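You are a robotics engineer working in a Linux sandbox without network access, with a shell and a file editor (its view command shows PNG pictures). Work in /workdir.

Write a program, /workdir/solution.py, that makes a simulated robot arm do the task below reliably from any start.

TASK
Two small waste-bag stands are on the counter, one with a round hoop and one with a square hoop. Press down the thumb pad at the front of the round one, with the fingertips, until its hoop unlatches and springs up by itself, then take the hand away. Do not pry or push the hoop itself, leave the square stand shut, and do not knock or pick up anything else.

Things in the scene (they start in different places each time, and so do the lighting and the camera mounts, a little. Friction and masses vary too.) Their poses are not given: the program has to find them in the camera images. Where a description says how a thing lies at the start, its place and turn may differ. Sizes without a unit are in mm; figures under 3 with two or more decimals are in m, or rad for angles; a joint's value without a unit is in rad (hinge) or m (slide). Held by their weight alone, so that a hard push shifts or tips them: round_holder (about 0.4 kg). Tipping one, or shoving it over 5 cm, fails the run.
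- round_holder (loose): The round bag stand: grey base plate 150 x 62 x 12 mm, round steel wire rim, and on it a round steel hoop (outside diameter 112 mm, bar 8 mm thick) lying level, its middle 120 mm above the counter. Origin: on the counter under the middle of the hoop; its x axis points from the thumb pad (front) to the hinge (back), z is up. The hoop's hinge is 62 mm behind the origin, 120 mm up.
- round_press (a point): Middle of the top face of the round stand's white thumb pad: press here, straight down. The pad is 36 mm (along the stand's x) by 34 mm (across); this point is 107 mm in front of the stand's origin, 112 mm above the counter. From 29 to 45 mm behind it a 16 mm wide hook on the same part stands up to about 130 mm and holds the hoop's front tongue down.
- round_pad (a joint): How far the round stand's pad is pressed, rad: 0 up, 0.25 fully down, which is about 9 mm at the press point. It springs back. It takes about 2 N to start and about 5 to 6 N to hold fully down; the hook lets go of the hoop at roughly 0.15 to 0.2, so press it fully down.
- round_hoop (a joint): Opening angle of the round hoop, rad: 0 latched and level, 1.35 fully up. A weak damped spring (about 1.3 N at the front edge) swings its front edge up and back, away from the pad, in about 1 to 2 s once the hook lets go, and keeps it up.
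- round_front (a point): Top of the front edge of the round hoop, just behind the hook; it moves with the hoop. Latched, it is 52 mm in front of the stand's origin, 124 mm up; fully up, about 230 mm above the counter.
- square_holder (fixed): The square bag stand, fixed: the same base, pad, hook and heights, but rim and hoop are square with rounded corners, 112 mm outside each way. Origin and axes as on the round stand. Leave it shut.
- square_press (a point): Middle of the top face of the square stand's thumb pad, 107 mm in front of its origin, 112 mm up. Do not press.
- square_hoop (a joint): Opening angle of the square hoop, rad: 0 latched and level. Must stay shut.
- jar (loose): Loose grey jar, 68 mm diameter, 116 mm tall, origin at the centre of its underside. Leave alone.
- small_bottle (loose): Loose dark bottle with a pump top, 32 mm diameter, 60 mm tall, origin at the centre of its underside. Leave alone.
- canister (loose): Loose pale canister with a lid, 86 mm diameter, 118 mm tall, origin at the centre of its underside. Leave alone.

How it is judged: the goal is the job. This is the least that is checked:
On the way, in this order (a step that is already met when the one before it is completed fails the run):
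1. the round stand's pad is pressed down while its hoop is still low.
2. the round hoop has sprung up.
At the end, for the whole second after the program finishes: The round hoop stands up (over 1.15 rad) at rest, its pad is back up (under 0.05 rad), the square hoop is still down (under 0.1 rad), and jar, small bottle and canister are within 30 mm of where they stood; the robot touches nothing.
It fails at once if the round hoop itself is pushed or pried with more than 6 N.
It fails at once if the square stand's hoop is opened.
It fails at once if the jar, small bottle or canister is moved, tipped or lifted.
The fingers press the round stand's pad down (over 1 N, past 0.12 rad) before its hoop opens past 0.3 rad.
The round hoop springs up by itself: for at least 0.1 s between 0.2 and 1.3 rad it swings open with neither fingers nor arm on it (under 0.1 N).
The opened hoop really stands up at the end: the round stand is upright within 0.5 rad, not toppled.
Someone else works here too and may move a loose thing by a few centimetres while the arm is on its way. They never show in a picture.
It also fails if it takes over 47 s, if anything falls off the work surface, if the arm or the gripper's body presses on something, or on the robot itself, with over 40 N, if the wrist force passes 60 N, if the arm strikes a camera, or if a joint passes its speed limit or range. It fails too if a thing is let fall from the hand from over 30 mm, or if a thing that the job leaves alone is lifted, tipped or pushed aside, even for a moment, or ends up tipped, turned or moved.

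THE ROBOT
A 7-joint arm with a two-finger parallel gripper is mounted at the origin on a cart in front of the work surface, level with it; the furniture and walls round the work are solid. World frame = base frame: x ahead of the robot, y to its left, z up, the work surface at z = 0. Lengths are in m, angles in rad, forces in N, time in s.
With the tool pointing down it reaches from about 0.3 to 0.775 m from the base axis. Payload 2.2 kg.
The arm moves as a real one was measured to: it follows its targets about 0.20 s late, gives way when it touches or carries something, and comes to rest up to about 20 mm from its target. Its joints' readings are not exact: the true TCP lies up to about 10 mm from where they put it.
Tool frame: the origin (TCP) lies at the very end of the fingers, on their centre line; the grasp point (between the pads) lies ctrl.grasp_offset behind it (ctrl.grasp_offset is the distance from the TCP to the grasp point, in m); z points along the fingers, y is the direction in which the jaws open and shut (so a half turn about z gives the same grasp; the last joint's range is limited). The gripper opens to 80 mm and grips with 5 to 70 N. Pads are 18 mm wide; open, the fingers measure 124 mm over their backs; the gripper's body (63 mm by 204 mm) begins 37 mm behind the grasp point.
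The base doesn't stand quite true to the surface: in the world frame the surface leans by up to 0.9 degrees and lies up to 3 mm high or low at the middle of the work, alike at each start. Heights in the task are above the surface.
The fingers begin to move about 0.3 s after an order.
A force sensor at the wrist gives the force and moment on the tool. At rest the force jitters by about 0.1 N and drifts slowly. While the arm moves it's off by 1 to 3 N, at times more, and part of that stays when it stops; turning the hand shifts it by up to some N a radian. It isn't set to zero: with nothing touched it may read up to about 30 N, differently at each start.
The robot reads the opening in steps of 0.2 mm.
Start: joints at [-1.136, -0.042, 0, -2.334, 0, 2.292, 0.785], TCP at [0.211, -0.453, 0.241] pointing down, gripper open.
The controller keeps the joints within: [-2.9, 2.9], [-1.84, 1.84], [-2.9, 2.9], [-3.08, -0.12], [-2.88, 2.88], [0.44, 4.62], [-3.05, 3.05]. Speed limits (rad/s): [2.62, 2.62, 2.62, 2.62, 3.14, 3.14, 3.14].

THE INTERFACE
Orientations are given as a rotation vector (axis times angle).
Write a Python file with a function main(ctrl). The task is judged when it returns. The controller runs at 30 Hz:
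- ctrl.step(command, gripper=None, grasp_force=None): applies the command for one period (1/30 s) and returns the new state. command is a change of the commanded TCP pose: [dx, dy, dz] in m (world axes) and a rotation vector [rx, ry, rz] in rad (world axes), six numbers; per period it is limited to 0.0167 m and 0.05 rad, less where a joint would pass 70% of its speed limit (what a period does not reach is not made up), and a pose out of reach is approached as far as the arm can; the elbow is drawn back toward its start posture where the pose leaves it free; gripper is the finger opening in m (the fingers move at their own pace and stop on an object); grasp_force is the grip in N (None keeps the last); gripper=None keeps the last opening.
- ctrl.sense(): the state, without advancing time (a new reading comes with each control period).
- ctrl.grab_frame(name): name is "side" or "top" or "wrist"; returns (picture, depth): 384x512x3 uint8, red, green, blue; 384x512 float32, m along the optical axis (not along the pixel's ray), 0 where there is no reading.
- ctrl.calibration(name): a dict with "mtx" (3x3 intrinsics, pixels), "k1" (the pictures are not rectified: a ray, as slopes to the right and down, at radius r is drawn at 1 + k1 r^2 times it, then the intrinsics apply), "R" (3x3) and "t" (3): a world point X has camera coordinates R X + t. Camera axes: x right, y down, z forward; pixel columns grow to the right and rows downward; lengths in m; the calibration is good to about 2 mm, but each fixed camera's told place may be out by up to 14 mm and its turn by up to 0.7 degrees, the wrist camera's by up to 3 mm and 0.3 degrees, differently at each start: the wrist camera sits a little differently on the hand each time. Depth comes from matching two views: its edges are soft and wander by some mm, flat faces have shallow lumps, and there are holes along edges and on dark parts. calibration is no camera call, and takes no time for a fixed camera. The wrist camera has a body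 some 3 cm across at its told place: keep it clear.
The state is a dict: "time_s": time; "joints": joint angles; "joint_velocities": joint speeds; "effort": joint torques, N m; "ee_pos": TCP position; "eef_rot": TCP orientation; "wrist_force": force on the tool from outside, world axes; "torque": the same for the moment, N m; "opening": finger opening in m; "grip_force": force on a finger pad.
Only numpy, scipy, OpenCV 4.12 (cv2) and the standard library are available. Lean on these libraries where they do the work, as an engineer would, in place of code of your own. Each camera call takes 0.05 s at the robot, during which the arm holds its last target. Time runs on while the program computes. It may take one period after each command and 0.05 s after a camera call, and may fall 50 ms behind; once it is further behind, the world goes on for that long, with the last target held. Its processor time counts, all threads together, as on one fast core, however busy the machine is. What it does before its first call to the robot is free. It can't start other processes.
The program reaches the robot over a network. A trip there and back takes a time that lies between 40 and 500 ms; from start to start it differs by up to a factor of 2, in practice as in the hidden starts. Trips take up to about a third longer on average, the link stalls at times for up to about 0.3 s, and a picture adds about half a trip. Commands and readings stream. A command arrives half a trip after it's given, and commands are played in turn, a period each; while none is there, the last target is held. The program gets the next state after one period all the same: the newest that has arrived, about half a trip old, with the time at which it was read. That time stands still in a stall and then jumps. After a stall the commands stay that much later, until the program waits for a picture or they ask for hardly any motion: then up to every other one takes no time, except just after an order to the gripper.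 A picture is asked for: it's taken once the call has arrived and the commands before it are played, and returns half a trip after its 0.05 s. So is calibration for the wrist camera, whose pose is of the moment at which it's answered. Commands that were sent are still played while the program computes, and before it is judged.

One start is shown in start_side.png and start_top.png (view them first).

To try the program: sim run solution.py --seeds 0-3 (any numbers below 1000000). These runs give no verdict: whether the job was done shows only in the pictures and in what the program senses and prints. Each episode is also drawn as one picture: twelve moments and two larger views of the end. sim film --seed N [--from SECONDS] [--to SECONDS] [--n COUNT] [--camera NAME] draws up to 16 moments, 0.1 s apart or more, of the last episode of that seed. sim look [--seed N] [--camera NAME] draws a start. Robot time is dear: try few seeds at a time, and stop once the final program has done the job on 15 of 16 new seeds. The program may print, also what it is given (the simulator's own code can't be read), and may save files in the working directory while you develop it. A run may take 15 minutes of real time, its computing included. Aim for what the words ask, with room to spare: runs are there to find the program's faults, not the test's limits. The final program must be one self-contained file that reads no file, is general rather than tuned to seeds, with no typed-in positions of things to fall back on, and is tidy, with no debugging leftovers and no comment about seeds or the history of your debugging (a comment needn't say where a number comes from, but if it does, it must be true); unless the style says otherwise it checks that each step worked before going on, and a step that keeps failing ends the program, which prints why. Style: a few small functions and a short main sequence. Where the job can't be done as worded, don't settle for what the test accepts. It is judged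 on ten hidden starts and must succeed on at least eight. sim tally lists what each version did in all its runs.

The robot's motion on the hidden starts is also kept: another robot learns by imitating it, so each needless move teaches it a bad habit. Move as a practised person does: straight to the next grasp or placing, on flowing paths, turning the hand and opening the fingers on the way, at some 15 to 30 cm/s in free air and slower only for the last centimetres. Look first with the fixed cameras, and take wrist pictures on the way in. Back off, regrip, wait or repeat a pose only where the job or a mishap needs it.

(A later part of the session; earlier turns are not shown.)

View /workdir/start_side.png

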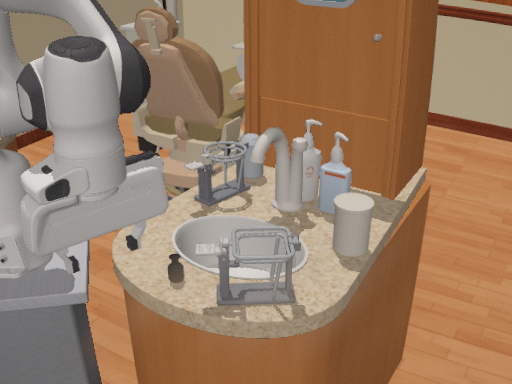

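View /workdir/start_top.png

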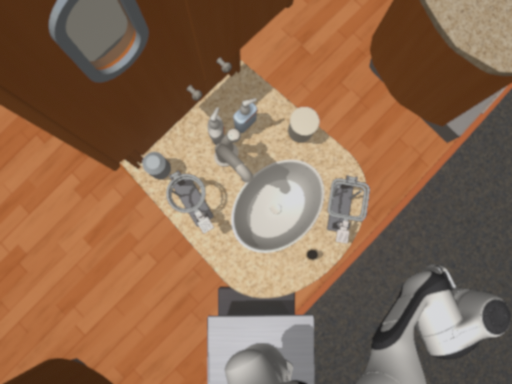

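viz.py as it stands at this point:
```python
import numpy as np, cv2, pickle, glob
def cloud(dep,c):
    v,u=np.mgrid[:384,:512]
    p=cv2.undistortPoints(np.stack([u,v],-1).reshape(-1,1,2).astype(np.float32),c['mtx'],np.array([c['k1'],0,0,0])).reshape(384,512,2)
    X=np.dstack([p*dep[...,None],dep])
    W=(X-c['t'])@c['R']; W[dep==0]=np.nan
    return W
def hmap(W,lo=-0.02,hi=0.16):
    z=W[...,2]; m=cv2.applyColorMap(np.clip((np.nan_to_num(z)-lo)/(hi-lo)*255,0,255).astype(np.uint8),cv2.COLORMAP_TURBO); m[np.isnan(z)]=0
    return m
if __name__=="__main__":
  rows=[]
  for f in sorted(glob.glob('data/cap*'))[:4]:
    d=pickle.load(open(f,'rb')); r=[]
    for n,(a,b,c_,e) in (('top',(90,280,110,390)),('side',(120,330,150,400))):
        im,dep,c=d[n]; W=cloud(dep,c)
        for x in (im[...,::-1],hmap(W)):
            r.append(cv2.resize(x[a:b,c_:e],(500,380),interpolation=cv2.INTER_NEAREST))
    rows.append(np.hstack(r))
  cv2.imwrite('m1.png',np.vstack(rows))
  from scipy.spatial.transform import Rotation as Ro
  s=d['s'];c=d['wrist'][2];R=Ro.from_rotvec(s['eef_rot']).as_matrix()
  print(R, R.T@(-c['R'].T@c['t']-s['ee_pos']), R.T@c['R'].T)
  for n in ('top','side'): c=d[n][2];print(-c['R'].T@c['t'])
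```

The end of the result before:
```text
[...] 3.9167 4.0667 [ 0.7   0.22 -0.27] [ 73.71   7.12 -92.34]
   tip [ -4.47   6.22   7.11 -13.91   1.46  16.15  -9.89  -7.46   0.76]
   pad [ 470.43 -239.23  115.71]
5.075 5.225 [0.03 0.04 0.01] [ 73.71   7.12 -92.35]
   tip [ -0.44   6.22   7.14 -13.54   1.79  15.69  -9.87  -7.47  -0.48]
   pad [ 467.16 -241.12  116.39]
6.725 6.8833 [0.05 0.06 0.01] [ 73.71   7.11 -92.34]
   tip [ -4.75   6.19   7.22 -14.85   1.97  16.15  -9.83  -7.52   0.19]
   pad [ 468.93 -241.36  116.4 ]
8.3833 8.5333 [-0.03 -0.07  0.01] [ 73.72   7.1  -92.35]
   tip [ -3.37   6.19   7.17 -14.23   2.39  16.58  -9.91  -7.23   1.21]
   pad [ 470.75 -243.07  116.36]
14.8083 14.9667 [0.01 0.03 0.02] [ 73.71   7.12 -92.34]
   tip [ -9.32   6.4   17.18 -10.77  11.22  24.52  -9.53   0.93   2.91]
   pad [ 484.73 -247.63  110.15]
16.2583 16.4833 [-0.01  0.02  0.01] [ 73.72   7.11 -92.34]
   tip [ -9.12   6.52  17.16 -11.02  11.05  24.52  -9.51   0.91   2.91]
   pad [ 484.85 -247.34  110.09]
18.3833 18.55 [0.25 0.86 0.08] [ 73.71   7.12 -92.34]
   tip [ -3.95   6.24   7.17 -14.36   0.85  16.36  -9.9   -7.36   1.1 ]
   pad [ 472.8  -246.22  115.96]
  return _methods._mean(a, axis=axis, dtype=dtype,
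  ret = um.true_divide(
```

```bash
cd /workdir; cat > kin.py <<'E'
import numpy as np
from scipy.spatial.transform import Rotation as Ro
np.set_printoptions(precision=2,suppress=True,linewidth=200)
A=[0,0,0,.0825,-.0825,0,.088];D=[.333,0,.316,0,.384,0,0];AL=np.array([0,-1,1,1,-1,1,1])*np.pi/2
q0=np.array([-1.136,-.042,0,-2.334,0,2.292,.785])
def fk(q):
    T=np.eye(4);zs=[];ps=[]
    for a,d,al,t in zip(A,D,AL,q):
        ca,sa,c,s=np.cos(al),np.sin(al),np.cos(t),np.sin(t)
        T=T@np.array([[c,-s,0,a],[s*ca,c*ca,-sa,-d*sa],[s*sa,c*sa,ca,d*ca],[0,0,0,1]]);zs.append(T[:3,2]);ps.append(T[:3,3])
    p=T[:3,3]+T[:3,2]*.2192;R=T[:3,:3]@Ro.from_euler('z',-np.pi/4).as_matrix()
    return p,R,np.array([np.r_[np.cross(z,p-o),z] for z,o in zip(zs,ps)]).T
def hand(psi,th): return Ro.from_euler('ZYX',[psi,-th,np.pi])
def track(q,p,R):
    for i in range(3):
        a,B,J=fk(q);e=np.r_[p-a,Ro.from_matrix(R@B.T).as_rotvec()];Ji=np.linalg.pinv(J)
        q=q+Ji@e+(np.eye(7)-Ji@J)@(q0-q)*.01
    return q
def clear(dpsi,th,dx=0.0):
    R=hand(dpsi,th).as_matrix();tcp=np.array([-.107+dx,0,.102+.009*np.sin(th)])
    t=np.linspace(0,2*np.pi,90);ring=np.r_[np.c_[.056*np.cos(t),.056*np.sin(t)],[[-.068,-.007],[-.068,0],[-.068,.007]]]
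    P=np.concatenate([np.c_[.062+(ring[:,0]-.062)*np.cos(a),ring[:,1],.12-(ring[:,0]-.062)*np.sin(a)] for a in np.linspace(0,1.35,60)])
    L=(P-tcp)@R
    cam=np.linalg.norm(L-[.0737,.007,-.0923],axis=1).min()
    body=np.linalg.norm(np.maximum(abs(L-[0,0,-.046-.045])-[.0315,.102,.045],0),axis=1).min()
    return round(cam*1000),round(body*1000)
if __name__=='__main__':
  print(fk(q0)[0])
  for th in (12,15,18,21):
    print(th,[(d,clear(np.radians(d),np.radians(th))) for d in (-35,-25,-15,0,15,25,35)])
  for th,turn in((25,0),(18,0),(18,25),(15,25),(18,35)):
    print('lean',th,'turn',turn)
    for pad,yaw in (((.468,-.23),-8),((.42,-.26),-8),((.43,-.28),25),((.47,-.27),15),((.42,.2),-25),((.40,.17),-20),((.46,.11),25)):
        yaw=np.radians(yaw);az=np.arctan2(pad[1],pad[0]);psi=yaw+np.clip(az-yaw,-np.radians(turn),np.radians(turn))
        Rg=hand(psi,np.radians(th));p0,R0,_=fk(q0);R0=Ro.from_matrix(R0);q=q0.copy();p1=np.r_[pad,.2]
        for u in np.linspace(0,1,60): q=track(q,p0+(p1-p0)*u,(Ro.from_rotvec((Rg*R0.inv()).as_rotvec()*u)*R0).as_matrix())
        qa=q.copy()
        for z in np.linspace(.2,.1,60): q=track(q,np.r_[pad,z],Rg.as_matrix())
        print('  ',pad,round(np.degrees(yaw)),qa,q,np.linalg.svd(fk(q)[2])[1][-1].round(3))
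E
python kin.py
```

```text
[ 0.21 -0.45  0.24]
12 [(-35, (40, 10)), (-25, (32, 15)), (-15, (24, 19)), (0, (17, 22)), (15, (17, 19)), (25, (20, 15)), (35, (27, 10))]
15 [(-35, (42, 14)), (-25, (35, 18)), (-15, (28, 22)), (0, (23, 25)), (15, (23, 22)), (25, (25, 18)), (35, (30, 14))]
18 [(-35, (45, 16)), (-25, (39, 21)), (-15, (33, 25)), (0, (29, 28)), (15, (29, 25)), (25, (30, 21)), (35, (34, 16))]
21 [(-35, (48, 19)), (-25, (43, 24)), (-15, (39, 28)), (0, (35, 31)), (15, (35, 28)), (25, (36, 24)), (35, (38, 19))]
lean 25 turn 0
   (0.468, -0.23) -8 [-0.68  0.    0.27 -2.56  0.61  2.95 -0.06] [-1.06  0.34  0.62 -2.56  0.35  3.27  0.06] 0.099
   (0.42, -0.26) -8 [-0.65 -0.07  0.14 -2.62  0.74  2.9  -0.27] [-1.03  0.28  0.6  -2.49  1.31  3.16 -0.87] 0.047
   (0.43, -0.28) 25 [-0.82  0.02  0.18 -2.44  0.72  2.55 -0.88] [-1.08  0.29  0.48 -2.43  0.82  2.8  -1.05] 0.149
   (0.47, -0.27) 15 [-0.82  0.07  0.27 -2.4   0.71  2.68 -0.64] [-1.16  0.38  0.64 -2.4   0.65  2.97 -0.7 ] 0.125
   (0.42, 0.2) -25 [-0.72 -0.43  1.32 -2.67  0.1   2.78  1.75] [-1.36 -0.49  2.04 -2.66  0.32  3.06  1.67] 0.091
   (0.4, 0.17) -20 [-0.54 -0.45  1.12 -2.79  0.17  2.85  1.57] [-1.35 -0.4   1.96 -2.79  0.14  3.18  1.68] 0.069
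   (0.46, 0.11) 25 [ 0.01 -0.13  0.31 -2.72  0.65  3.    0.05] [-0.5   0.3   0.82 -2.69  0.64  3.38 -0.05] 0.079
lean 18 turn 0
   (0.468, -0.23) -8 [-0.75  0.    0.3  -2.51  0.29  2.8   0.22] [-0.87  0.29  0.39 -2.52  0.06  3.08  0.35] 0.11
   (0.42, -0.26) -8 [-0.75 -0.07  0.2  -2.59  0.4   2.79  0.03] [-0.99  0.24  0.46 -2.59  0.39  3.09 -0.03] 0.095
   (0.43, -0.28) 25 [-0.83  0.02  0.21 -2.42  0.49  2.55 -0.67] [-1.08  0.29  0.47 -2.44  0.47  2.82 -0.72] 0.153
   (0.47, -0.27) 15 [-0.84  0.08  0.29 -2.38  0.43  2.63 -0.39] [-1.08  0.35  0.52 -2.39  0.27  2.9  -0.33] 0.143
   (0.42, 0.2) -25 [-0.65 -0.31  1.2  -2.63  0.06  2.69  1.72] [-1.44 -0.41  2.07 -2.62  0.39  2.95  1.54] 0.08
   (0.4, 0.17) -20 [-0.47 -0.37  1.   -2.74  0.18  2.74  1.51] [-1.44 -0.29  1.99 -2.75  0.12  3.06  1.61] 0.053
   (0.46, 0.11) 25 [-0.19 -0.14  0.46 -2.67  0.38  2.84  0.28] [-0.24  0.2   0.42 -2.68 -0.11  3.17  0.62] 0.062
lean 18 turn 25
   (0.468, -0.23) -8 [-0.79  0.    0.33 -2.53 -0.    2.85  0.79] [-0.62  0.27  0.11 -2.52 -0.29  3.11  1.01] 0.099
   (0.42, -0.26) -8 [-0.83 -0.07  0.28 -2.62  0.06  2.86  0.74] [-0.68  0.22  0.07 -2.61 -0.27  3.15  0.99] 0.081
   (0.43, -0.28) 25 [-0.8  -0.01  0.22 -2.5   0.44  2.72 -0.18] [-1.05  0.28  0.48 -2.51  0.39  3.01 -0.2 ] 0.117
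   (0.47, -0.27) 15 [-0.82  0.06  0.3  -2.44  0.26  2.78  0.21] [-0.93  0.33  0.38 -2.45  0.04  3.05  0.33] 0.126
   (0.42, 0.2) -25 [-0.42 -0.23  0.93 -2.69  0.09  2.82  1.23] [-0.3   0.22  0.62 -2.57 -1.21  2.91  2.24] 0.074
   (0.4, 0.17) -20 [-0.24 -0.3   0.74 -2.79  0.26  2.85  0.97] [-1.86 -0.16  2.33 -2.8   0.01  3.2   1.18] 0.036
   (0.46, 0.11) 25 [-0.29 -0.15  0.57 -2.68  0.24  2.87  0.61] [-0.07  0.2   0.18 -2.65 -0.64  3.15  1.29] 0.048
lean 15 turn 25
   (0.468, -0.23) -8 [-0.79  0.01  0.34 -2.5  -0.01  2.77  0.79] [-0.68  0.27  0.18 -2.49 -0.27  3.02  0.99] 0.116
   (0.42, -0.26) -8 [-0.83 -0.07  0.29 -2.59  0.05  2.78  0.75] [-0.75  0.22  0.15 -2.59 -0.24  3.06  0.97] 0.096
   (0.43, -0.28) 25 [-0.82 -0.    0.23 -2.48  0.33  2.68 -0.08] [-1.    0.27  0.41 -2.5   0.23  2.96 -0.06] 0.131
   (0.47, -0.27) 15 [-0.83  0.07  0.3  -2.41  0.17  2.72  0.28] [-0.89  0.32  0.34 -2.42 -0.02  2.97  0.4 ] 0.141
   (0.42, 0.2) -25 [-0.39 -0.21  0.9  -2.66  0.1   2.75  1.21] [-0.22  0.21  0.56 -2.58 -0.97  2.91  2.03] 0.072
   (0.4, 0.17) -20 [-0.24 -0.29  0.73 -2.76  0.25  2.77  0.96] [-0.36  0.15  0.62 -2.68 -1.01  2.99  1.92] 0.048
   (0.46, 0.11) 25 [-0.32 -0.14  0.59 -2.65  0.2   2.79  0.64] [-0.23  0.2   0.36 -2.63 -0.53  3.07  1.19] 0.06
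lean 18 turn 35
   (0.468, -0.23) -8 [-0.79  0.    0.33 -2.53 -0.    2.85  0.79] [-0.62  0.27  0.11 -2.52 -0.29  3.11  1.01] 0.099
   (0.42, -0.26) -8 [-0.83 -0.07  0.28 -2.62  0.06  2.86  0.74] [-0.68  0.22  0.07 -2.61 -0.27  3.15  0.99] 0.081
   (0.43, -0.28) 25 [-0.8  -0.02  0.23 -2.53  0.36  2.78  0.07] [-1.01  0.28  0.43 -2.54  0.25  3.07  0.1 ] 0.108
   (0.47, -0.27) 15 [-0.82  0.06  0.3  -2.46  0.12  2.82  0.5 ] [-0.8   0.32  0.25 -2.46 -0.1   3.07  0.65] 0.123
   (0.42, 0.2) -25 [-0.3  -0.2   0.8  -2.7   0.15  2.85  0.99] [-0.2   0.21  0.49 -2.58 -1.17  3.    2.03] 0.06
   (0.4, 0.17) -20 [-0.13 -0.28  0.61 -2.8   0.32  2.86  0.72] [-0.3   0.16  0.5  -2.67 -1.25  3.09  1.95] 0.041
   (0.46, 0.11) 25 [-0.29 -0.15  0.57 -2.68  0.24  2.87  0.61] [-0.07  0.2   0.18 -2.65 -0.64  3.15  1.29] 0.048
```

```bash
cd /workdir; cat > kin2.py <<'E'
from kin import *
t=np.linspace(0,2*np.pi,60);ring=np.r_[np.c_[.056*np.cos(t),.056*np.sin(t)],[[-.068,-.007],[-.068,0],[-.068,.007]]]
P=np.concatenate([np.c_[.062+(ring[:,0]-.062)*np.cos(a),ring[:,1],.12-(ring[:,0]-.062)*np.sin(a)] for a in np.linspace(0,1.35,50)])
def ori(psi,back,side): return Ro.from_rotvec(np.radians([side,-back,0]))*Ro.from_euler('ZX',[np.radians(psi),np.pi])
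def cl(R):
    R=R.as_matrix();C=np.array([[x,y,0] for x in(-.008,.008) for y in(-.014,.014)])@R.T
    w=np.exp(-(C[:,2]-C[:,2].min())/.002);c=w@C/w.sum()
    tcp=np.array([-.111,0,.102])-c;L=(P-tcp)@R
    return round(1000*np.linalg.norm(L-[.0737,.007,-.0923],axis=1).min()),round(1000*np.linalg.norm(np.maximum(abs(L-[0,0,-.091])-[.0315,.102,.045],0),axis=1).min())
def ik6(q,p,R):
    for i in range(4):
        a,B,J=fk(q);e=np.r_[p-a,Ro.from_matrix(R@B.T).as_rotvec()];J[:,2]=0
        q=q+J.T@np.linalg.solve(J@J.T+1e-4*np.eye(6),e)
    return q
cases=[((x,y),yw) for x,y in((.47,-.23),(.42,-.25),(.41,.17),(.46,.12),(.43,.24)) for yw in(-25,0,25)]
def ev(o):
    out=[]
    for pad,yw in cases:
        Rg=Ro.from_euler('z',yw,degrees=True)*o;p0,R0,_=fk(q0);R0=Ro.from_matrix(R0);q=q0.copy();p1=np.r_[pad,.2]
        for u in np.linspace(0,1,12): q=ik6(q,p0+(p1-p0)*u,(Ro.from_rotvec((Rg*R0.inv()).as_rotvec()*u)*R0).as_matrix())
        qa=q.copy()
        for z in np.linspace(.2,.1,8): q=ik6(q,np.r_[pad,z],Rg.as_matrix())
        out.append((q[5],abs(q[4]-qa[4]),abs(q[4])))
    return np.max(out,0),np.mean(out,0)
for back in (0,5,10,15,18):
  for side in (0,10,15,20):
    b=max((min(cl(ori(p,back,side))[0]-20,cl(ori(p,back,side))[1]),p) for p in range(-50,5,5))[1]
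    print(back,side,b,cl(ori(b,back,side)),*ev(ori(b,back,side)))
E
python kin2.py
```

```text
0 0 -30 (29, 5) [2.72 0.   0.  ] [2.67 0.   0.  ]
0 10 -30 (26, 4) [2.88 0.22 0.45] [2.64 0.11 0.34]
0 15 -25 (23, 6) [2.91 0.39 0.79] [2.61 0.17 0.5 ]
0 20 -25 (25, 5) [2.93 0.53 1.12] [2.55 0.2  0.66]
5 0 -25 (29, 9) [2.85 0.08 0.19] [2.78 0.04 0.1 ]
5 10 -25 (28, 9) [3.   0.26 0.52] [2.75 0.15 0.39]
5 15 -25 (30, 8) [3.03 0.54 0.85] [2.7  0.23 0.6 ]
5 20 -20 (28, 11) [3.04 0.75 1.3 ] [2.64 0.29 0.78]
10 0 -25 (31, 12) [2.99 0.21 0.46] [2.88 0.11 0.25]
10 10 -20 (32, 14) [3.11 0.42 0.72] [2.85 0.22 0.49]
10 15 -20 (33, 13) [3.15 0.83 1.05] [2.79 0.33 0.73]
10 20 -20 (35, 14) [3.15 1.13 1.6 ] [2.72 0.41 0.96]
15 0 -25 (35, 16) [3.13 0.49 0.77] [2.96 0.26 0.5 ]
15 10 -20 (37, 17) [3.15 0.82 1.06] [2.92 0.44 0.8 ]
15 15 -15 (37, 19) [3.21 1.47 1.55] [2.86 0.56 1.03]
15 20 -15 (40, 20) [3.22 1.88 2.17] [2.78 0.61 1.22]
18 0 -25 (39, 18) [3.19 0.71 1.08] [2.99 0.43 0.75]
18 10 -20 (41, 20) [3.23 1.25 1.43] [2.94 0.55 1.  ]
18 15 -15 (41, 22) [3.34 1.57 1.87] [2.89 0.58 1.13]
18 20 -15 (45, 22) [3.5  1.6  2.08] [2.82 0.55 1.22]
```

```bash
cd /workdir; cat > an3.py <<'E'
from viz import *
rows=[]
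for f in sorted(glob.glob('data/run*')):
    log,pics,pad,yaw=pickle.load(open(f,'rb'))
    r=[]
    for p,(a,b,c_,e) in ((pics[-2],(130,250,290,410)),(pics[-1],(150,330,200,380))):
        W=cloud(p[2],p[3])
        for x in (p[1][...,::-1],hmap(W,0,.26)): r.append(cv2.resize(x[a:b,c_:e],(480,480),interpolation=cv2.INTER_NEAREST))
    rows.append(np.hstack(r))
    W=cloud(pics[2][2],pics[2][3]).reshape(-1,3);W=W[~np.isnan(W[:,0])]
    P=W[(np.linalg.norm(W[:,:2]-pad[:2],axis=1)<.2)&(W[:,2]>-.01)&(W[:,2]<.14)]
    ax=np.array([np.cos(yaw),np.sin(yaw)]);x=(P[:,:2]-pad[:2])@ax;y=(P[:,:2]-pad[:2])@[-ax[1],ax[0]]
    im=np.zeros((480,960,3),np.uint8);m=abs(y+.015)<.05
    im[(440-P[m,2]*3000).astype(int).clip(0,479),(x[m]*3000+200).astype(int).clip(0,959)]=255
    for k in range(-6,25): im[470:,200+k*30]=(0,0,255)
    for k in range(0,15): im[440-k*30,:10]=(0,0,255)
    r.append(im); rows[-1]=(rows[-1],im)
cv2.imwrite('m1.png',np.vstack([rows[0][0],rows[1][0],np.hstack([rows[0][1],rows[1][1]])]))
E
python an3.py
```

View /workdir/m1.png

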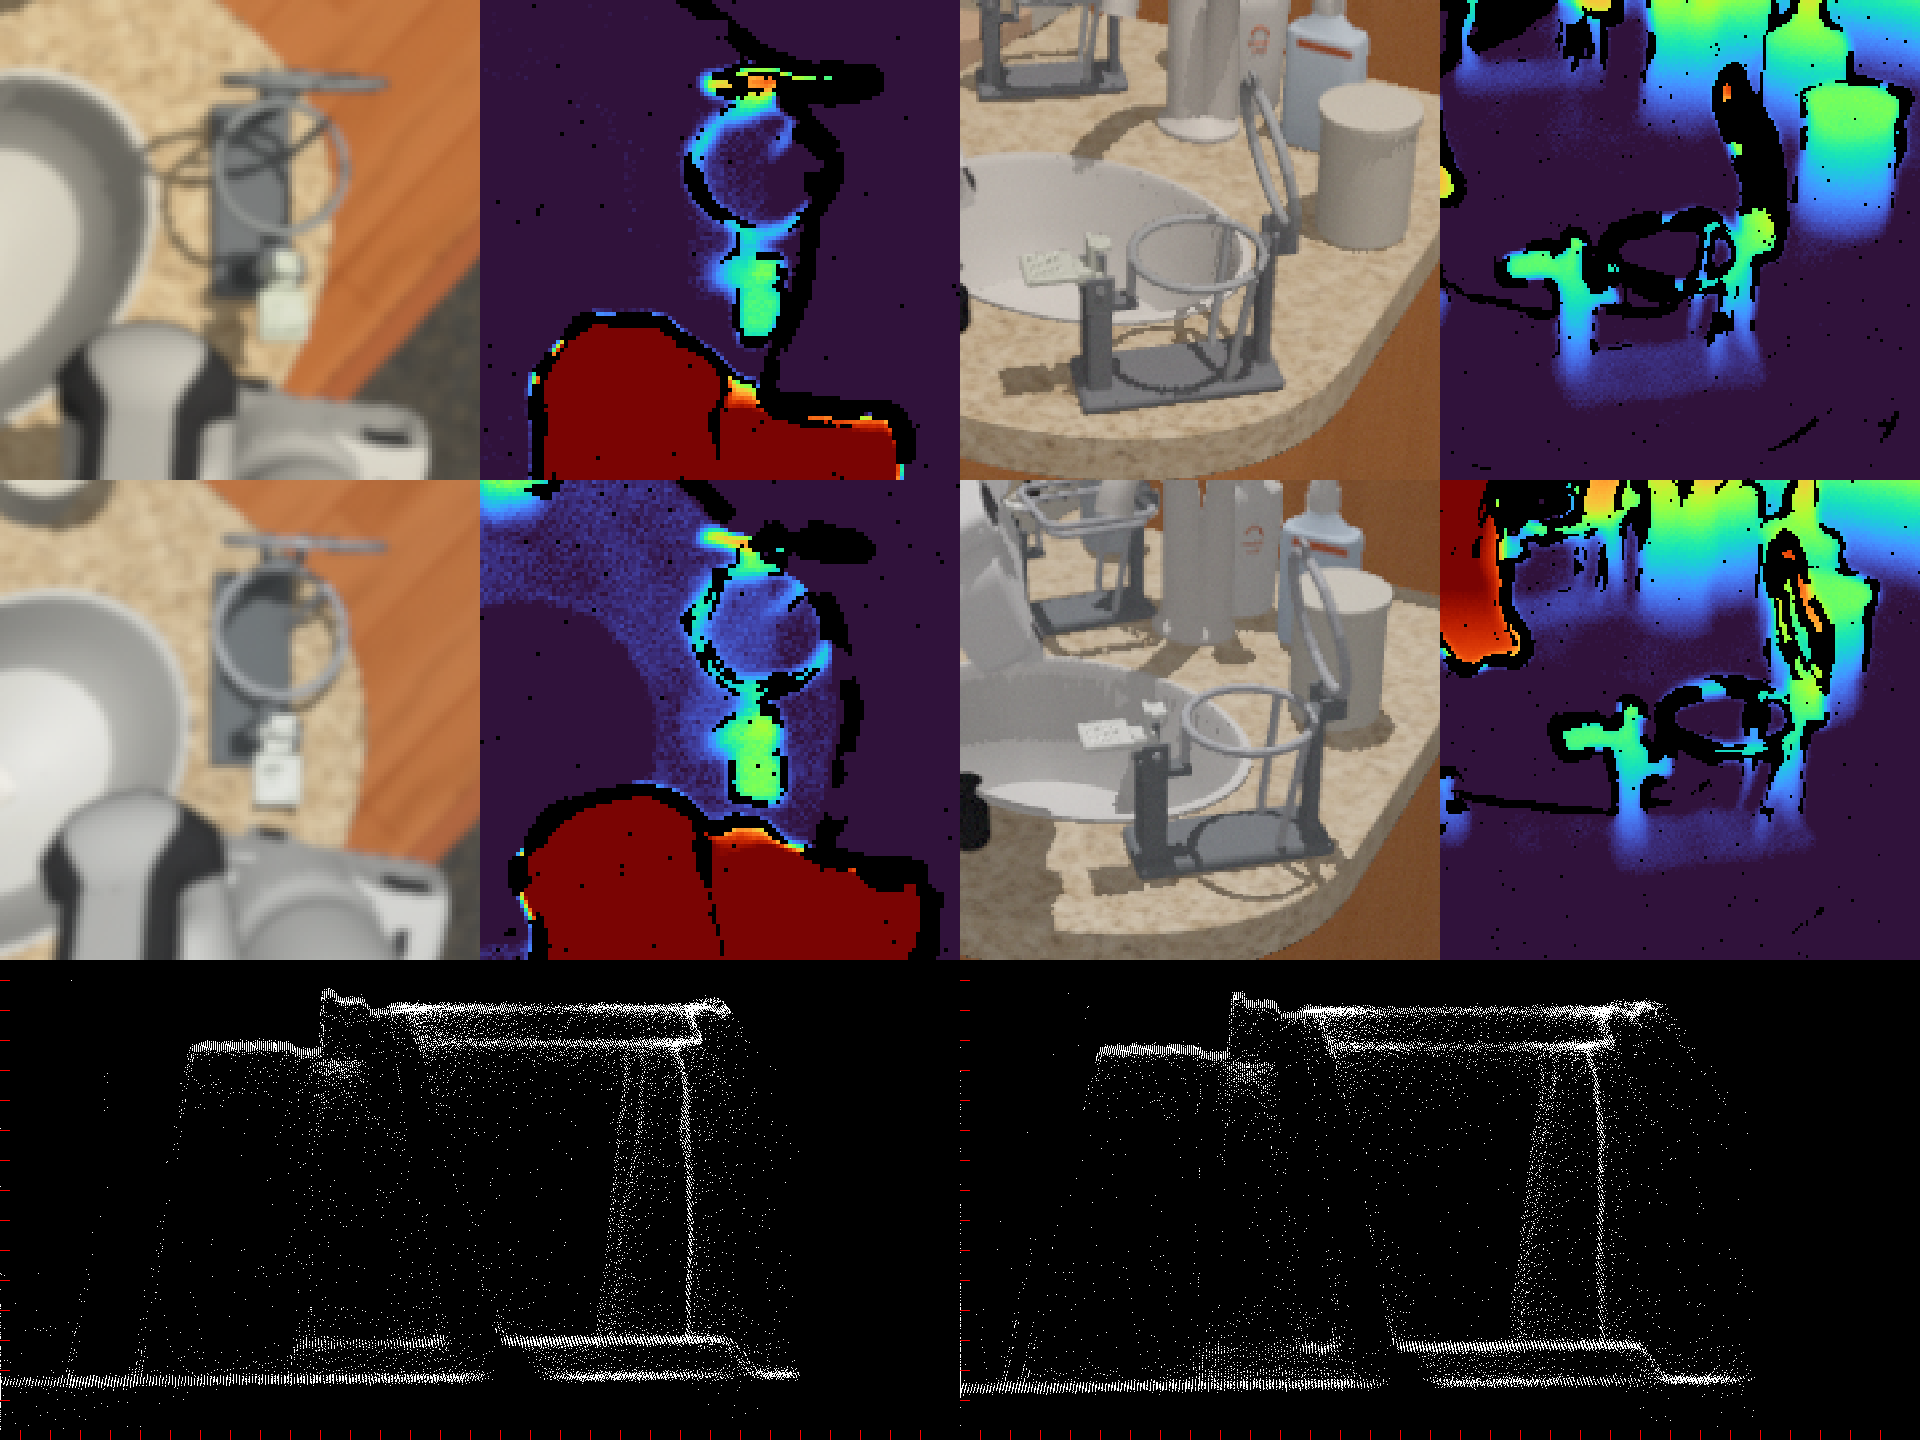

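```bash
cd /workdir; cat > solution.py <<'E'
"""Press the thumb pad of the round bag stand until its hoop springs up.

The top camera finds the round stand, the wrist camera fixes its pad on the way
in, the closed fingertips press by feel, and the wrist camera checks the hoop.
"""
from collections import namedtuple

import cv2
import numpy as np
from scipy.interpolate import BPoly
from scipy.spatial import cKDTree
from scipy.spatial.transform import Rotation, Slerp

cv2.setNumThreads(1)

DT = 1 / 30

# The stand, in its own frame (x from pad to hinge).
PRESS_POINT = np.array([-0.107, 0.0, 0.112])
PAD_HALF = np.array([0.018, 0.017])
HINGE = np.array([0.062, 0.0, 0.120])
HOOP_RADIUS = 0.052         # to the middle of the bar

# The hand leans away from the hoop and is turned a little off the stand's axis,
# which keeps the wrist camera and the gripper's body out of the hoop's sweep.
PRESS_LEAN = np.radians(14)
CHECK_LEAN = np.radians(26)  # brings the raised hoop into the wrist camera's view
HAND_TURN = np.radians(-20)

# Places of the TCP, from the press point along the stand's axes.
LOOK_OFFSET = np.array([-0.020, 0.0, 0.060])
PRESS_OFFSET = np.array([0.003, 0.0, 0.0])
AWAY_OFFSET = np.array([-0.015, 0.0, 0.120])

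CRUISE = 0.28               # m/s
STOP_FORCES = (5.0, 6.0, 7.0)  # N, one per try; the arm's lag adds to them

View = namedtuple("View", "depth cal points")


class Failure(Exception):
    """A step did not work."""


class Stand(namedtuple("Stand", "pad yaw")):
    """A stand's pose: its press point in the world and its heading."""

    @property
    def turn(self):
        return Rotation.from_euler("z", self.yaw)

    def at(self, offset):
        return self.pad + self.turn.apply(offset)

    def hand(self, lean):
        return Rotation.from_euler("ZYZX", [self.yaw, -lean, HAND_TURN, np.pi]) \
            if False else (Rotation.from_euler("ZY", [self.yaw, -lean])
                           * Rotation.from_euler("ZX", [HAND_TURN, np.pi]))


# ---------------------------------------------------------------- seeing

def make_view(depth, cal):
    """Bundle a depth picture with its calibration and its world points."""
    rows, cols = np.nonzero(depth[::2, ::2])
    pixels = 2.0 * np.c_[cols, rows]
    rays = cv2.undistortPoints(pixels[:, None], cal["mtx"], np.array([cal["k1"], 0, 0, 0]))[:, 0]
    in_camera = np.c_[rays, np.ones(len(rays))] * depth[2 * rows, 2 * cols][:, None]
    return View(depth, cal, (in_camera - cal["t"]) @ cal["R"])


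def counter_height(view):
    heights = view.points[view.points[:, 0] > 0.25, 2]
    heights = heights[np.abs(heights) < 0.035]
    if len(heights) < 500:
        raise Failure("the counter is not in view")
    return np.median(heights)


def level_map(view, xs, ys, level):
    """Plan at the given height: 1 where something lies, -1 where free, 0 if unseen."""
    cal = view.cal
    grid = np.dstack([*np.meshgrid(xs, ys), np.full((len(ys), len(xs)), level)])
    in_camera = grid @ cal["R"].T + cal["t"]
    rays = in_camera[..., :2] / in_camera[..., 2:]
    rays *= 1 + cal["k1"] * np.sum(rays ** 2, axis=-1, keepdims=True)
    pixels = (rays @ cal["mtx"][:2, :2].T + cal["mtx"][:2, 2]).astype(np.float32)
    depth = cv2.remap(view.depth, pixels, None, cv2.INTER_NEAREST)
    eye = -cal["R"].T @ cal["t"]
    rise = (eye[2] - level) * (1 - depth / in_camera[..., 2])
    return np.select([depth == 0, rise > 0.025, rise > -0.035], [0, 0, 1], -1).astype(np.float32)


def template(corner_radius, yaw, cell):
    """Plan of a stand's hoop, hook and pad: positive on them, negative around them."""
    half = round(0.14 / cell)
    gx, gy = np.meshgrid(*2 * [np.arange(-half, half + 1) * cell])
    x = gx * np.cos(yaw) + gy * np.sin(yaw)
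    y = np.abs(gy * np.cos(yaw) - gx * np.sin(yaw))
    flat = HOOP_RADIUS - corner_radius
    off_bar = np.hypot(np.maximum(np.abs(x) - flat, 0), np.maximum(y - flat, 0)) - corner_radius
    off_pad = np.maximum(np.abs(x - PRESS_POINT[0]) - PAD_HALF[0], y - PAD_HALF[1])
    hook = (x > PRESS_POINT[0]) & (x < -HOOP_RADIUS) & (y < 0.008)
    solid = (np.abs(off_bar) < 0.004) | (off_pad < 0) | hook
    by_hoop = (off_bar > 0.007) & (off_bar < 0.020) & (y > 0.025)
    by_pad = (off_pad > 0.002) & (off_pad < 0.013) & (x < PRESS_POINT[0] + PAD_HALF[0])
    free = (off_bar < -0.012) | by_hoop | by_pad
    return ((solid / solid.sum() - free / free.sum()) / 2).astype(np.float32)


def match(plan, corner_radius, yaws, cell):
    """Best template score at each cell of the plan, and the yaw that gives it."""
    scores = np.stack([cv2.filter2D(plan, -1, template(corner_radius, yaw, cell),
                                    borderType=cv2.BORDER_CONSTANT) for yaw in yaws])
    return scores.max(axis=0), yaws[scores.argmax(axis=0)]


def find_round_stand(view, low, high, yaws, cell):
    """The best match between corners low and high that is more round than square."""
    counter = counter_height(view)
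    xs, ys = (np.arange(a, b, cell) for a, b in zip(low, high))
    plan = level_map(view, xs, ys, counter + 0.116)
    round_score, round_yaw = match(plan, HOOP_RADIUS, yaws, cell)
    square_score, _ = match(plan, 0.016, yaws, cell)
    nearby = np.ones(2 * [round(0.03 / cell)], np.uint8)
    round_score[round_score <= cv2.dilate(square_score, nearby)] = 0
    _, score, _, (col, row) = cv2.minMaxLoc(round_score)
    if score < 0.35:
        raise Failure(f"no round stand in view (best match {score:.2f})")
    origin = Stand(np.array([xs[col], ys[row], counter]), round_yaw[row, col])
    return Stand(origin.at(PRESS_POINT), origin.yaw)


def refine_pad(view, stand):
    """Fix the press point from the pad's own top face, which must be in full view."""
    local = stand.turn.inv().apply(view.points - stand.pad)
    x, y, z = local.T
    face = local[(x > -0.030) & (x < 0.010) & (np.abs(y) < 0.028) & (np.abs(z) < 0.012)]
    if len(face) < 100:
        raise Failure("the pad is not in view")
    height = np.median(face[:, 2])
    face = face[np.abs(face[:, 2] - height) < 0.003]
    (front, right), (_, left) = np.percentile(face[:, :2], [1, 99], axis=0)
    if abs(left - right - 2 * PAD_HALF[1]) > 0.007 or abs(front + PAD_HALF[0]) > 0.007:
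        raise Failure("the pad is partly hidden")
    return Stand(stand.at([front + PAD_HALF[0], (left + right) / 2, height]), stand.yaw)


def raised_hoop_angle(view, stand):
    """Opening angle of a hoop seen well above its rim, or None."""
    local = stand.turn.inv().apply(view.points - stand.pad) + PRESS_POINT - HINGE
    near = cKDTree(local[(np.linalg.norm(local, axis=1) < 0.14) & (local[:, 2] > 0.015)])
    around = np.radians(np.arange(50, 311, 5))
    reach = HINGE[0] - HOOP_RADIUS * np.cos(around)
    angles = np.arange(0.4, 1.6, 0.02)
    support = []
    for angle in angles:
        ring = np.c_[-reach * np.cos(angle), HOOP_RADIUS * np.sin(around), reach * np.sin(angle)]
        support.append(np.mean(np.maximum(1 - near.query(ring)[0] / 0.015, 0)))
    return angles[np.argmax(support)] if max(support) > 0.15 else None


# ---------------------------------------------------------------- moving

def ease(u):
    u = np.clip(u, 0, 1)
    return u * u * (3 - 2 * u)


class Arm:
    """Keeps the commanded pose, the newest state and the wrist camera's mount."""

    def __init__(self, ctrl):
        self.ctrl = ctrl
        self.wrist = ctrl.calibration("wrist")
        self.state = ctrl.sense()
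        self.pos = np.array(self.state["ee_pos"])
        self.rot = Rotation.from_rotvec(self.state["eef_rot"])
        self.mount_R = self.wrist["R"] @ self.rot.as_matrix()
        self.mount_t = self.wrist["R"] @ self.pos + self.wrist["t"]

    def step(self, pos, rot):
        change = np.r_[pos - self.pos, (rot * self.rot.inv()).as_rotvec()]
        self.state = self.ctrl.step(change, gripper=0.0, grasp_force=20)
        self.pos, self.rot = pos, rot

    def glide(self, bends, end, rot):
        """Follow a Bezier curve to end, turning on the way and easing in and out."""
        curve = BPoly(np.array([self.pos, *bends, end])[:, None], [0, 1])
        us = np.linspace(0, 1, 200)
        arc = np.r_[0, np.cumsum(np.linalg.norm(np.diff(curve(us), axis=0), axis=1))]
        turning = Slerp([0, 1], Rotation.concatenate([self.rot, rot]))
        ramp = 0.5
        duration = ramp + max(arc[-1] / CRUISE, (rot * self.rot.inv()).magnitude() / 0.9, ramp)
        times = np.arange(DT, duration, DT)
        travelled = np.cumsum(ease(times / ramp) * ease((duration - times) / ramp))
        for share in travelled / travelled[-1]:
            self.step(curve(np.interp(share * arc[-1], arc, us)), turning(share))

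    def top_view(self):
        return make_view(self.ctrl.grab_frame("top")[1], self.ctrl.calibration("top"))

    def wrist_view(self):
        depth = self.ctrl.grab_frame("wrist")[1]
        self.state = self.ctrl.sense()
        R = self.mount_R @ Rotation.from_rotvec(self.state["eef_rot"]).as_matrix().T
        return make_view(depth, {**self.wrist, "R": R, "t": self.mount_t - R @ self.state["ee_pos"]})


# ---------------------------------------------------------------- the job

def survey(arm):
    """Find the round stand with the top camera, anywhere in reach ahead."""
    for _ in range(3):
        try:
            return find_round_stand(arm.top_view(), (0.25, -0.55), (0.90, 0.55),
                                    np.radians(np.arange(-72, 73, 6)), 0.004)
        except Failure as why:
            reason = why
    raise Failure(f"top camera: {reason}")


def approach(arm, stand):
    """Come to just above the pad and fix its place, following it if it was moved."""
    for _ in range(4):
        look = stand.at(LOOK_OFFSET)
        way = look - arm.pos
        above = look - way * [0.2, 0.2, 0] + [0, 0, 0.12 * np.hypot(*way[:2])]
        arm.glide([above], look, stand.hand(PRESS_LEAN))
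        view = arm.wrist_view()
        middle = stand.at(-PRESS_POINT)[:2]
        try:
            stand = find_round_stand(view, middle - 0.20, middle + 0.20,
                                     stand.yaw + np.radians(np.arange(-24, 25, 3)), 0.003)
            stand = refine_pad(view, stand)
            if np.linalg.norm(stand.at(LOOK_OFFSET) - arm.state["ee_pos"]) < 0.045:
                return stand
            reason = "the stand keeps moving"
        except Failure as why:
            reason = why
    raise Failure(f"wrist camera: {reason}")


def press(arm, stand, stop_force):
    """Sweep in over the pad and push straight down until it resists with stop_force."""
    sag = arm.state["ee_pos"] - arm.pos
    start, goal = arm.pos, stand.at(PRESS_OFFSET) - sag
    turning = Slerp([0, 1], Rotation.concatenate([arm.rot, stand.hand(PRESS_LEAN)]))
    forces, stamps = [], []
    for tick in range(1, round(6 / DT)):
        height = arm.state["ee_pos"][2] - stand.pad[2]
        forces.append(arm.state["wrist_force"][2])
        stamps.append(arm.state["time_s"])
        if tick == 1 or height > 0.012:
            unloaded = np.median(forces)
        push = np.median(forces[-3:]) - unloaded
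        if push > 3.5 and height > 0.009:
            raise Failure("the fingers met something above the pad")
        if push > stop_force:
            for _ in range(round(0.25 / DT)):
                arm.step(arm.pos, arm.rot)
            return
        if height < -0.020:
            break
        speed = min(np.interp(arm.pos[2] - goal[2], [0.005, 0.030], [0.025, 0.100]),
                    np.interp(push, [1.5, 3.5], [0.100, 0.012]) if height > 0.009 else
                    np.interp(push, [1.0, 3.0], [0.025, 0.012]))
        link_stalled = tick > 3 and stamps[-1] == stamps[-3]
        drop = 0 if link_stalled else speed * ease(tick * DT / 0.3) * DT
        share = ease(tick * DT / 0.6)
        arm.step(np.r_[(start + share * (goal - start))[:2], arm.pos[2] - drop], turning(share))
    raise Failure("the fingers felt no stop under the pad")


def withdraw(arm, stand):
    """Lift straight off the pad and lean back to face the hoop."""
    arm.glide([arm.pos + [0, 0, 0.05]], stand.at(AWAY_OFFSET), stand.hand(CHECK_LEAN))


def confirm_hoop_up(arm, stand):
    """Watch until the hoop stands up at rest."""
    before = None
    for _ in range(6):
        angle = raised_hoop_angle(arm.wrist_view(), stand)
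        if None not in (angle, before) and angle > 1.2 and abs(angle - before) < 0.03:
            return
        before = angle
    raise Failure("the hoop is not standing up")


def main(ctrl):
    arm = Arm(ctrl)
    try:
        stand = survey(arm)
        for stop_force in STOP_FORCES:
            stand = approach(arm, stand)
            try:
                press(arm, stand, stop_force)
            except Failure as why:
                print(f"Press cut short: {why}.")
            withdraw(arm, stand)
            try:
                confirm_hoop_up(arm, stand)
                print("Done: the round hoop stands up.")
                return
            except Failure as why:
                print(f"Check failed: {why}.")
        print(f"Giving up: the hoop stayed down after {len(STOP_FORCES)} presses.")
    except Failure as why:
        print(f"Giving up: {why}.")
E
python - <<'E'
s=open('/workdir/solution.py').read()
a=s.index('        return Rotation.from_euler("ZYZX"');b=s.index('\n\n\n# ---------------------------------------------------------------- seeing')
s=s[:a]+'''        return (Rotation.from_euler("ZY", [self.yaw, -lean])
                * Rotation.from_euler("ZX", [HAND_TURN, np.pi]))'''+s[b:]
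open('/workdir/solution.py','w').write(s)
E
cat > off.py <<'E'
import solution as S, pickle, glob, numpy as np, time, cv2
np.set_printoptions(precision=1,suppress=True)
om=S.match
def m(*a):
    r=om(*a); sc.append(r[0].copy()); return r
S.match=m
for f in sorted(glob.glob('data/cap*')):
    d=pickle.load(open(f,'rb'));sc=[];t=time.process_time()
    st=S.find_round_stand(S.make_view(*d['top'][1:]),(0.25, -0.55), (0.90, 0.55),np.radians(np.arange(-72, 73, 6)), 0.004)
    h=len(sc[0])//2
    print(st.pad*1000,np.degrees(st.yaw),time.process_time()-t,[(round(float(a[:h].max()),2),round(float(a[h:].max()),2)) for a in sc])
for f in sorted(glob.glob('data/run*')):
    log,pics,pad,yaw=pickle.load(open(f,'rb'))
    for p in pics[1:5]+pics[7:8]:
        sc=[];t=time.process_time();v=S.make_view(p[2],p[3]);mid=S.Stand(pad,yaw).at(-S.PRESS_POINT)[:2]
        st=S.find_round_stand(v,mid-.2,mid+.2,yaw+np.radians(np.arange(-24,25,3)),.003);s2=S.refine_pad(v,st)
        print(st.pad*1000,s2.pad*1000,np.degrees(st.yaw),time.process_time()-t,[a.max() for a in sc],S.raised_hoop_angle(v,s2))
E
python off.py
```

```text
[444.2 231.1 130. ] -18.0 0.6752722849999999 [(0.59, 0.79), (0.7, 0.47)]
[ 415.6 -242.8  110.1] -6.000000000000001 0.743410211 [(0.59, 0.58), (0.46, 0.77)]
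[ 423.  -282.   121.2] 0.0 0.6809569 [(0.65, 0.55), (0.5, 0.74)]
[ 467.6 -230.8  120.6] -6.000000000000001 0.7764919890000002 [(0.72, 0.61), (0.5, 0.8)]
[ 429.1 -267.3  118.6] [ 431.2 -266.   117. ] -1.9999999999999996 0.40538721899999963 [np.float32(0.8562365), np.float32(0.4550428)] None
[ 426.1 -270.3  119.6] [ 428.9 -267.9  117.8] -1.9999999999999996 0.3637977579999996 [np.float32(0.8308814), np.float32(0.4261105)] None
[ 426.4 -264.7  119. ] [ 429.  -267.8  117.3] -5.0 0.3569996980000001 [np.float32(0.67043847), np.float32(0.45471588)] None
[ 426.1 -270.3  118.7] [ 429.3 -267.4  117.1] -1.9999999999999996 0.3480660200000001 [np.float32(0.5996694), np.float32(0.41377637)] None
[ 426.4 -267.7  117.9] [ 428.3 -270.6  117.1] -5.0 0.34807412400000004 [np.float32(0.40427035), np.float32(0.29556528)] None
[ 468.4 -237.7  117.3] [ 467.9 -239.2  115.9] -5.0 0.3506113510000004 [np.float32(0.8505442), np.float32(0.4806814)] None
[ 462.4 -240.7  118.1] [ 464.9 -241.7  116.6] -5.0 0.35092175100000045 [np.float32(0.8571414), np.float32(0.48370412)] None
[ 462.4 -240.7  118.1] [ 465.  -241.2  116.7] -5.0 0.35121627400000044 [np.float32(0.7352098), np.float32(0.4413828)] None
[ 462.4 -240.7  118.3] [ 464.7 -241.6  116.6] -5.0 0.35212748699999974 [np.float32(0.6415458), np.float32(0.45143422)] None
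[ 471.4 -246.7  116.8] [ 471.4 -247.7  116.2] -5.0 0.3526266540000007 [np.float32(0.46953666), np.float32(0.34550816)] None
```

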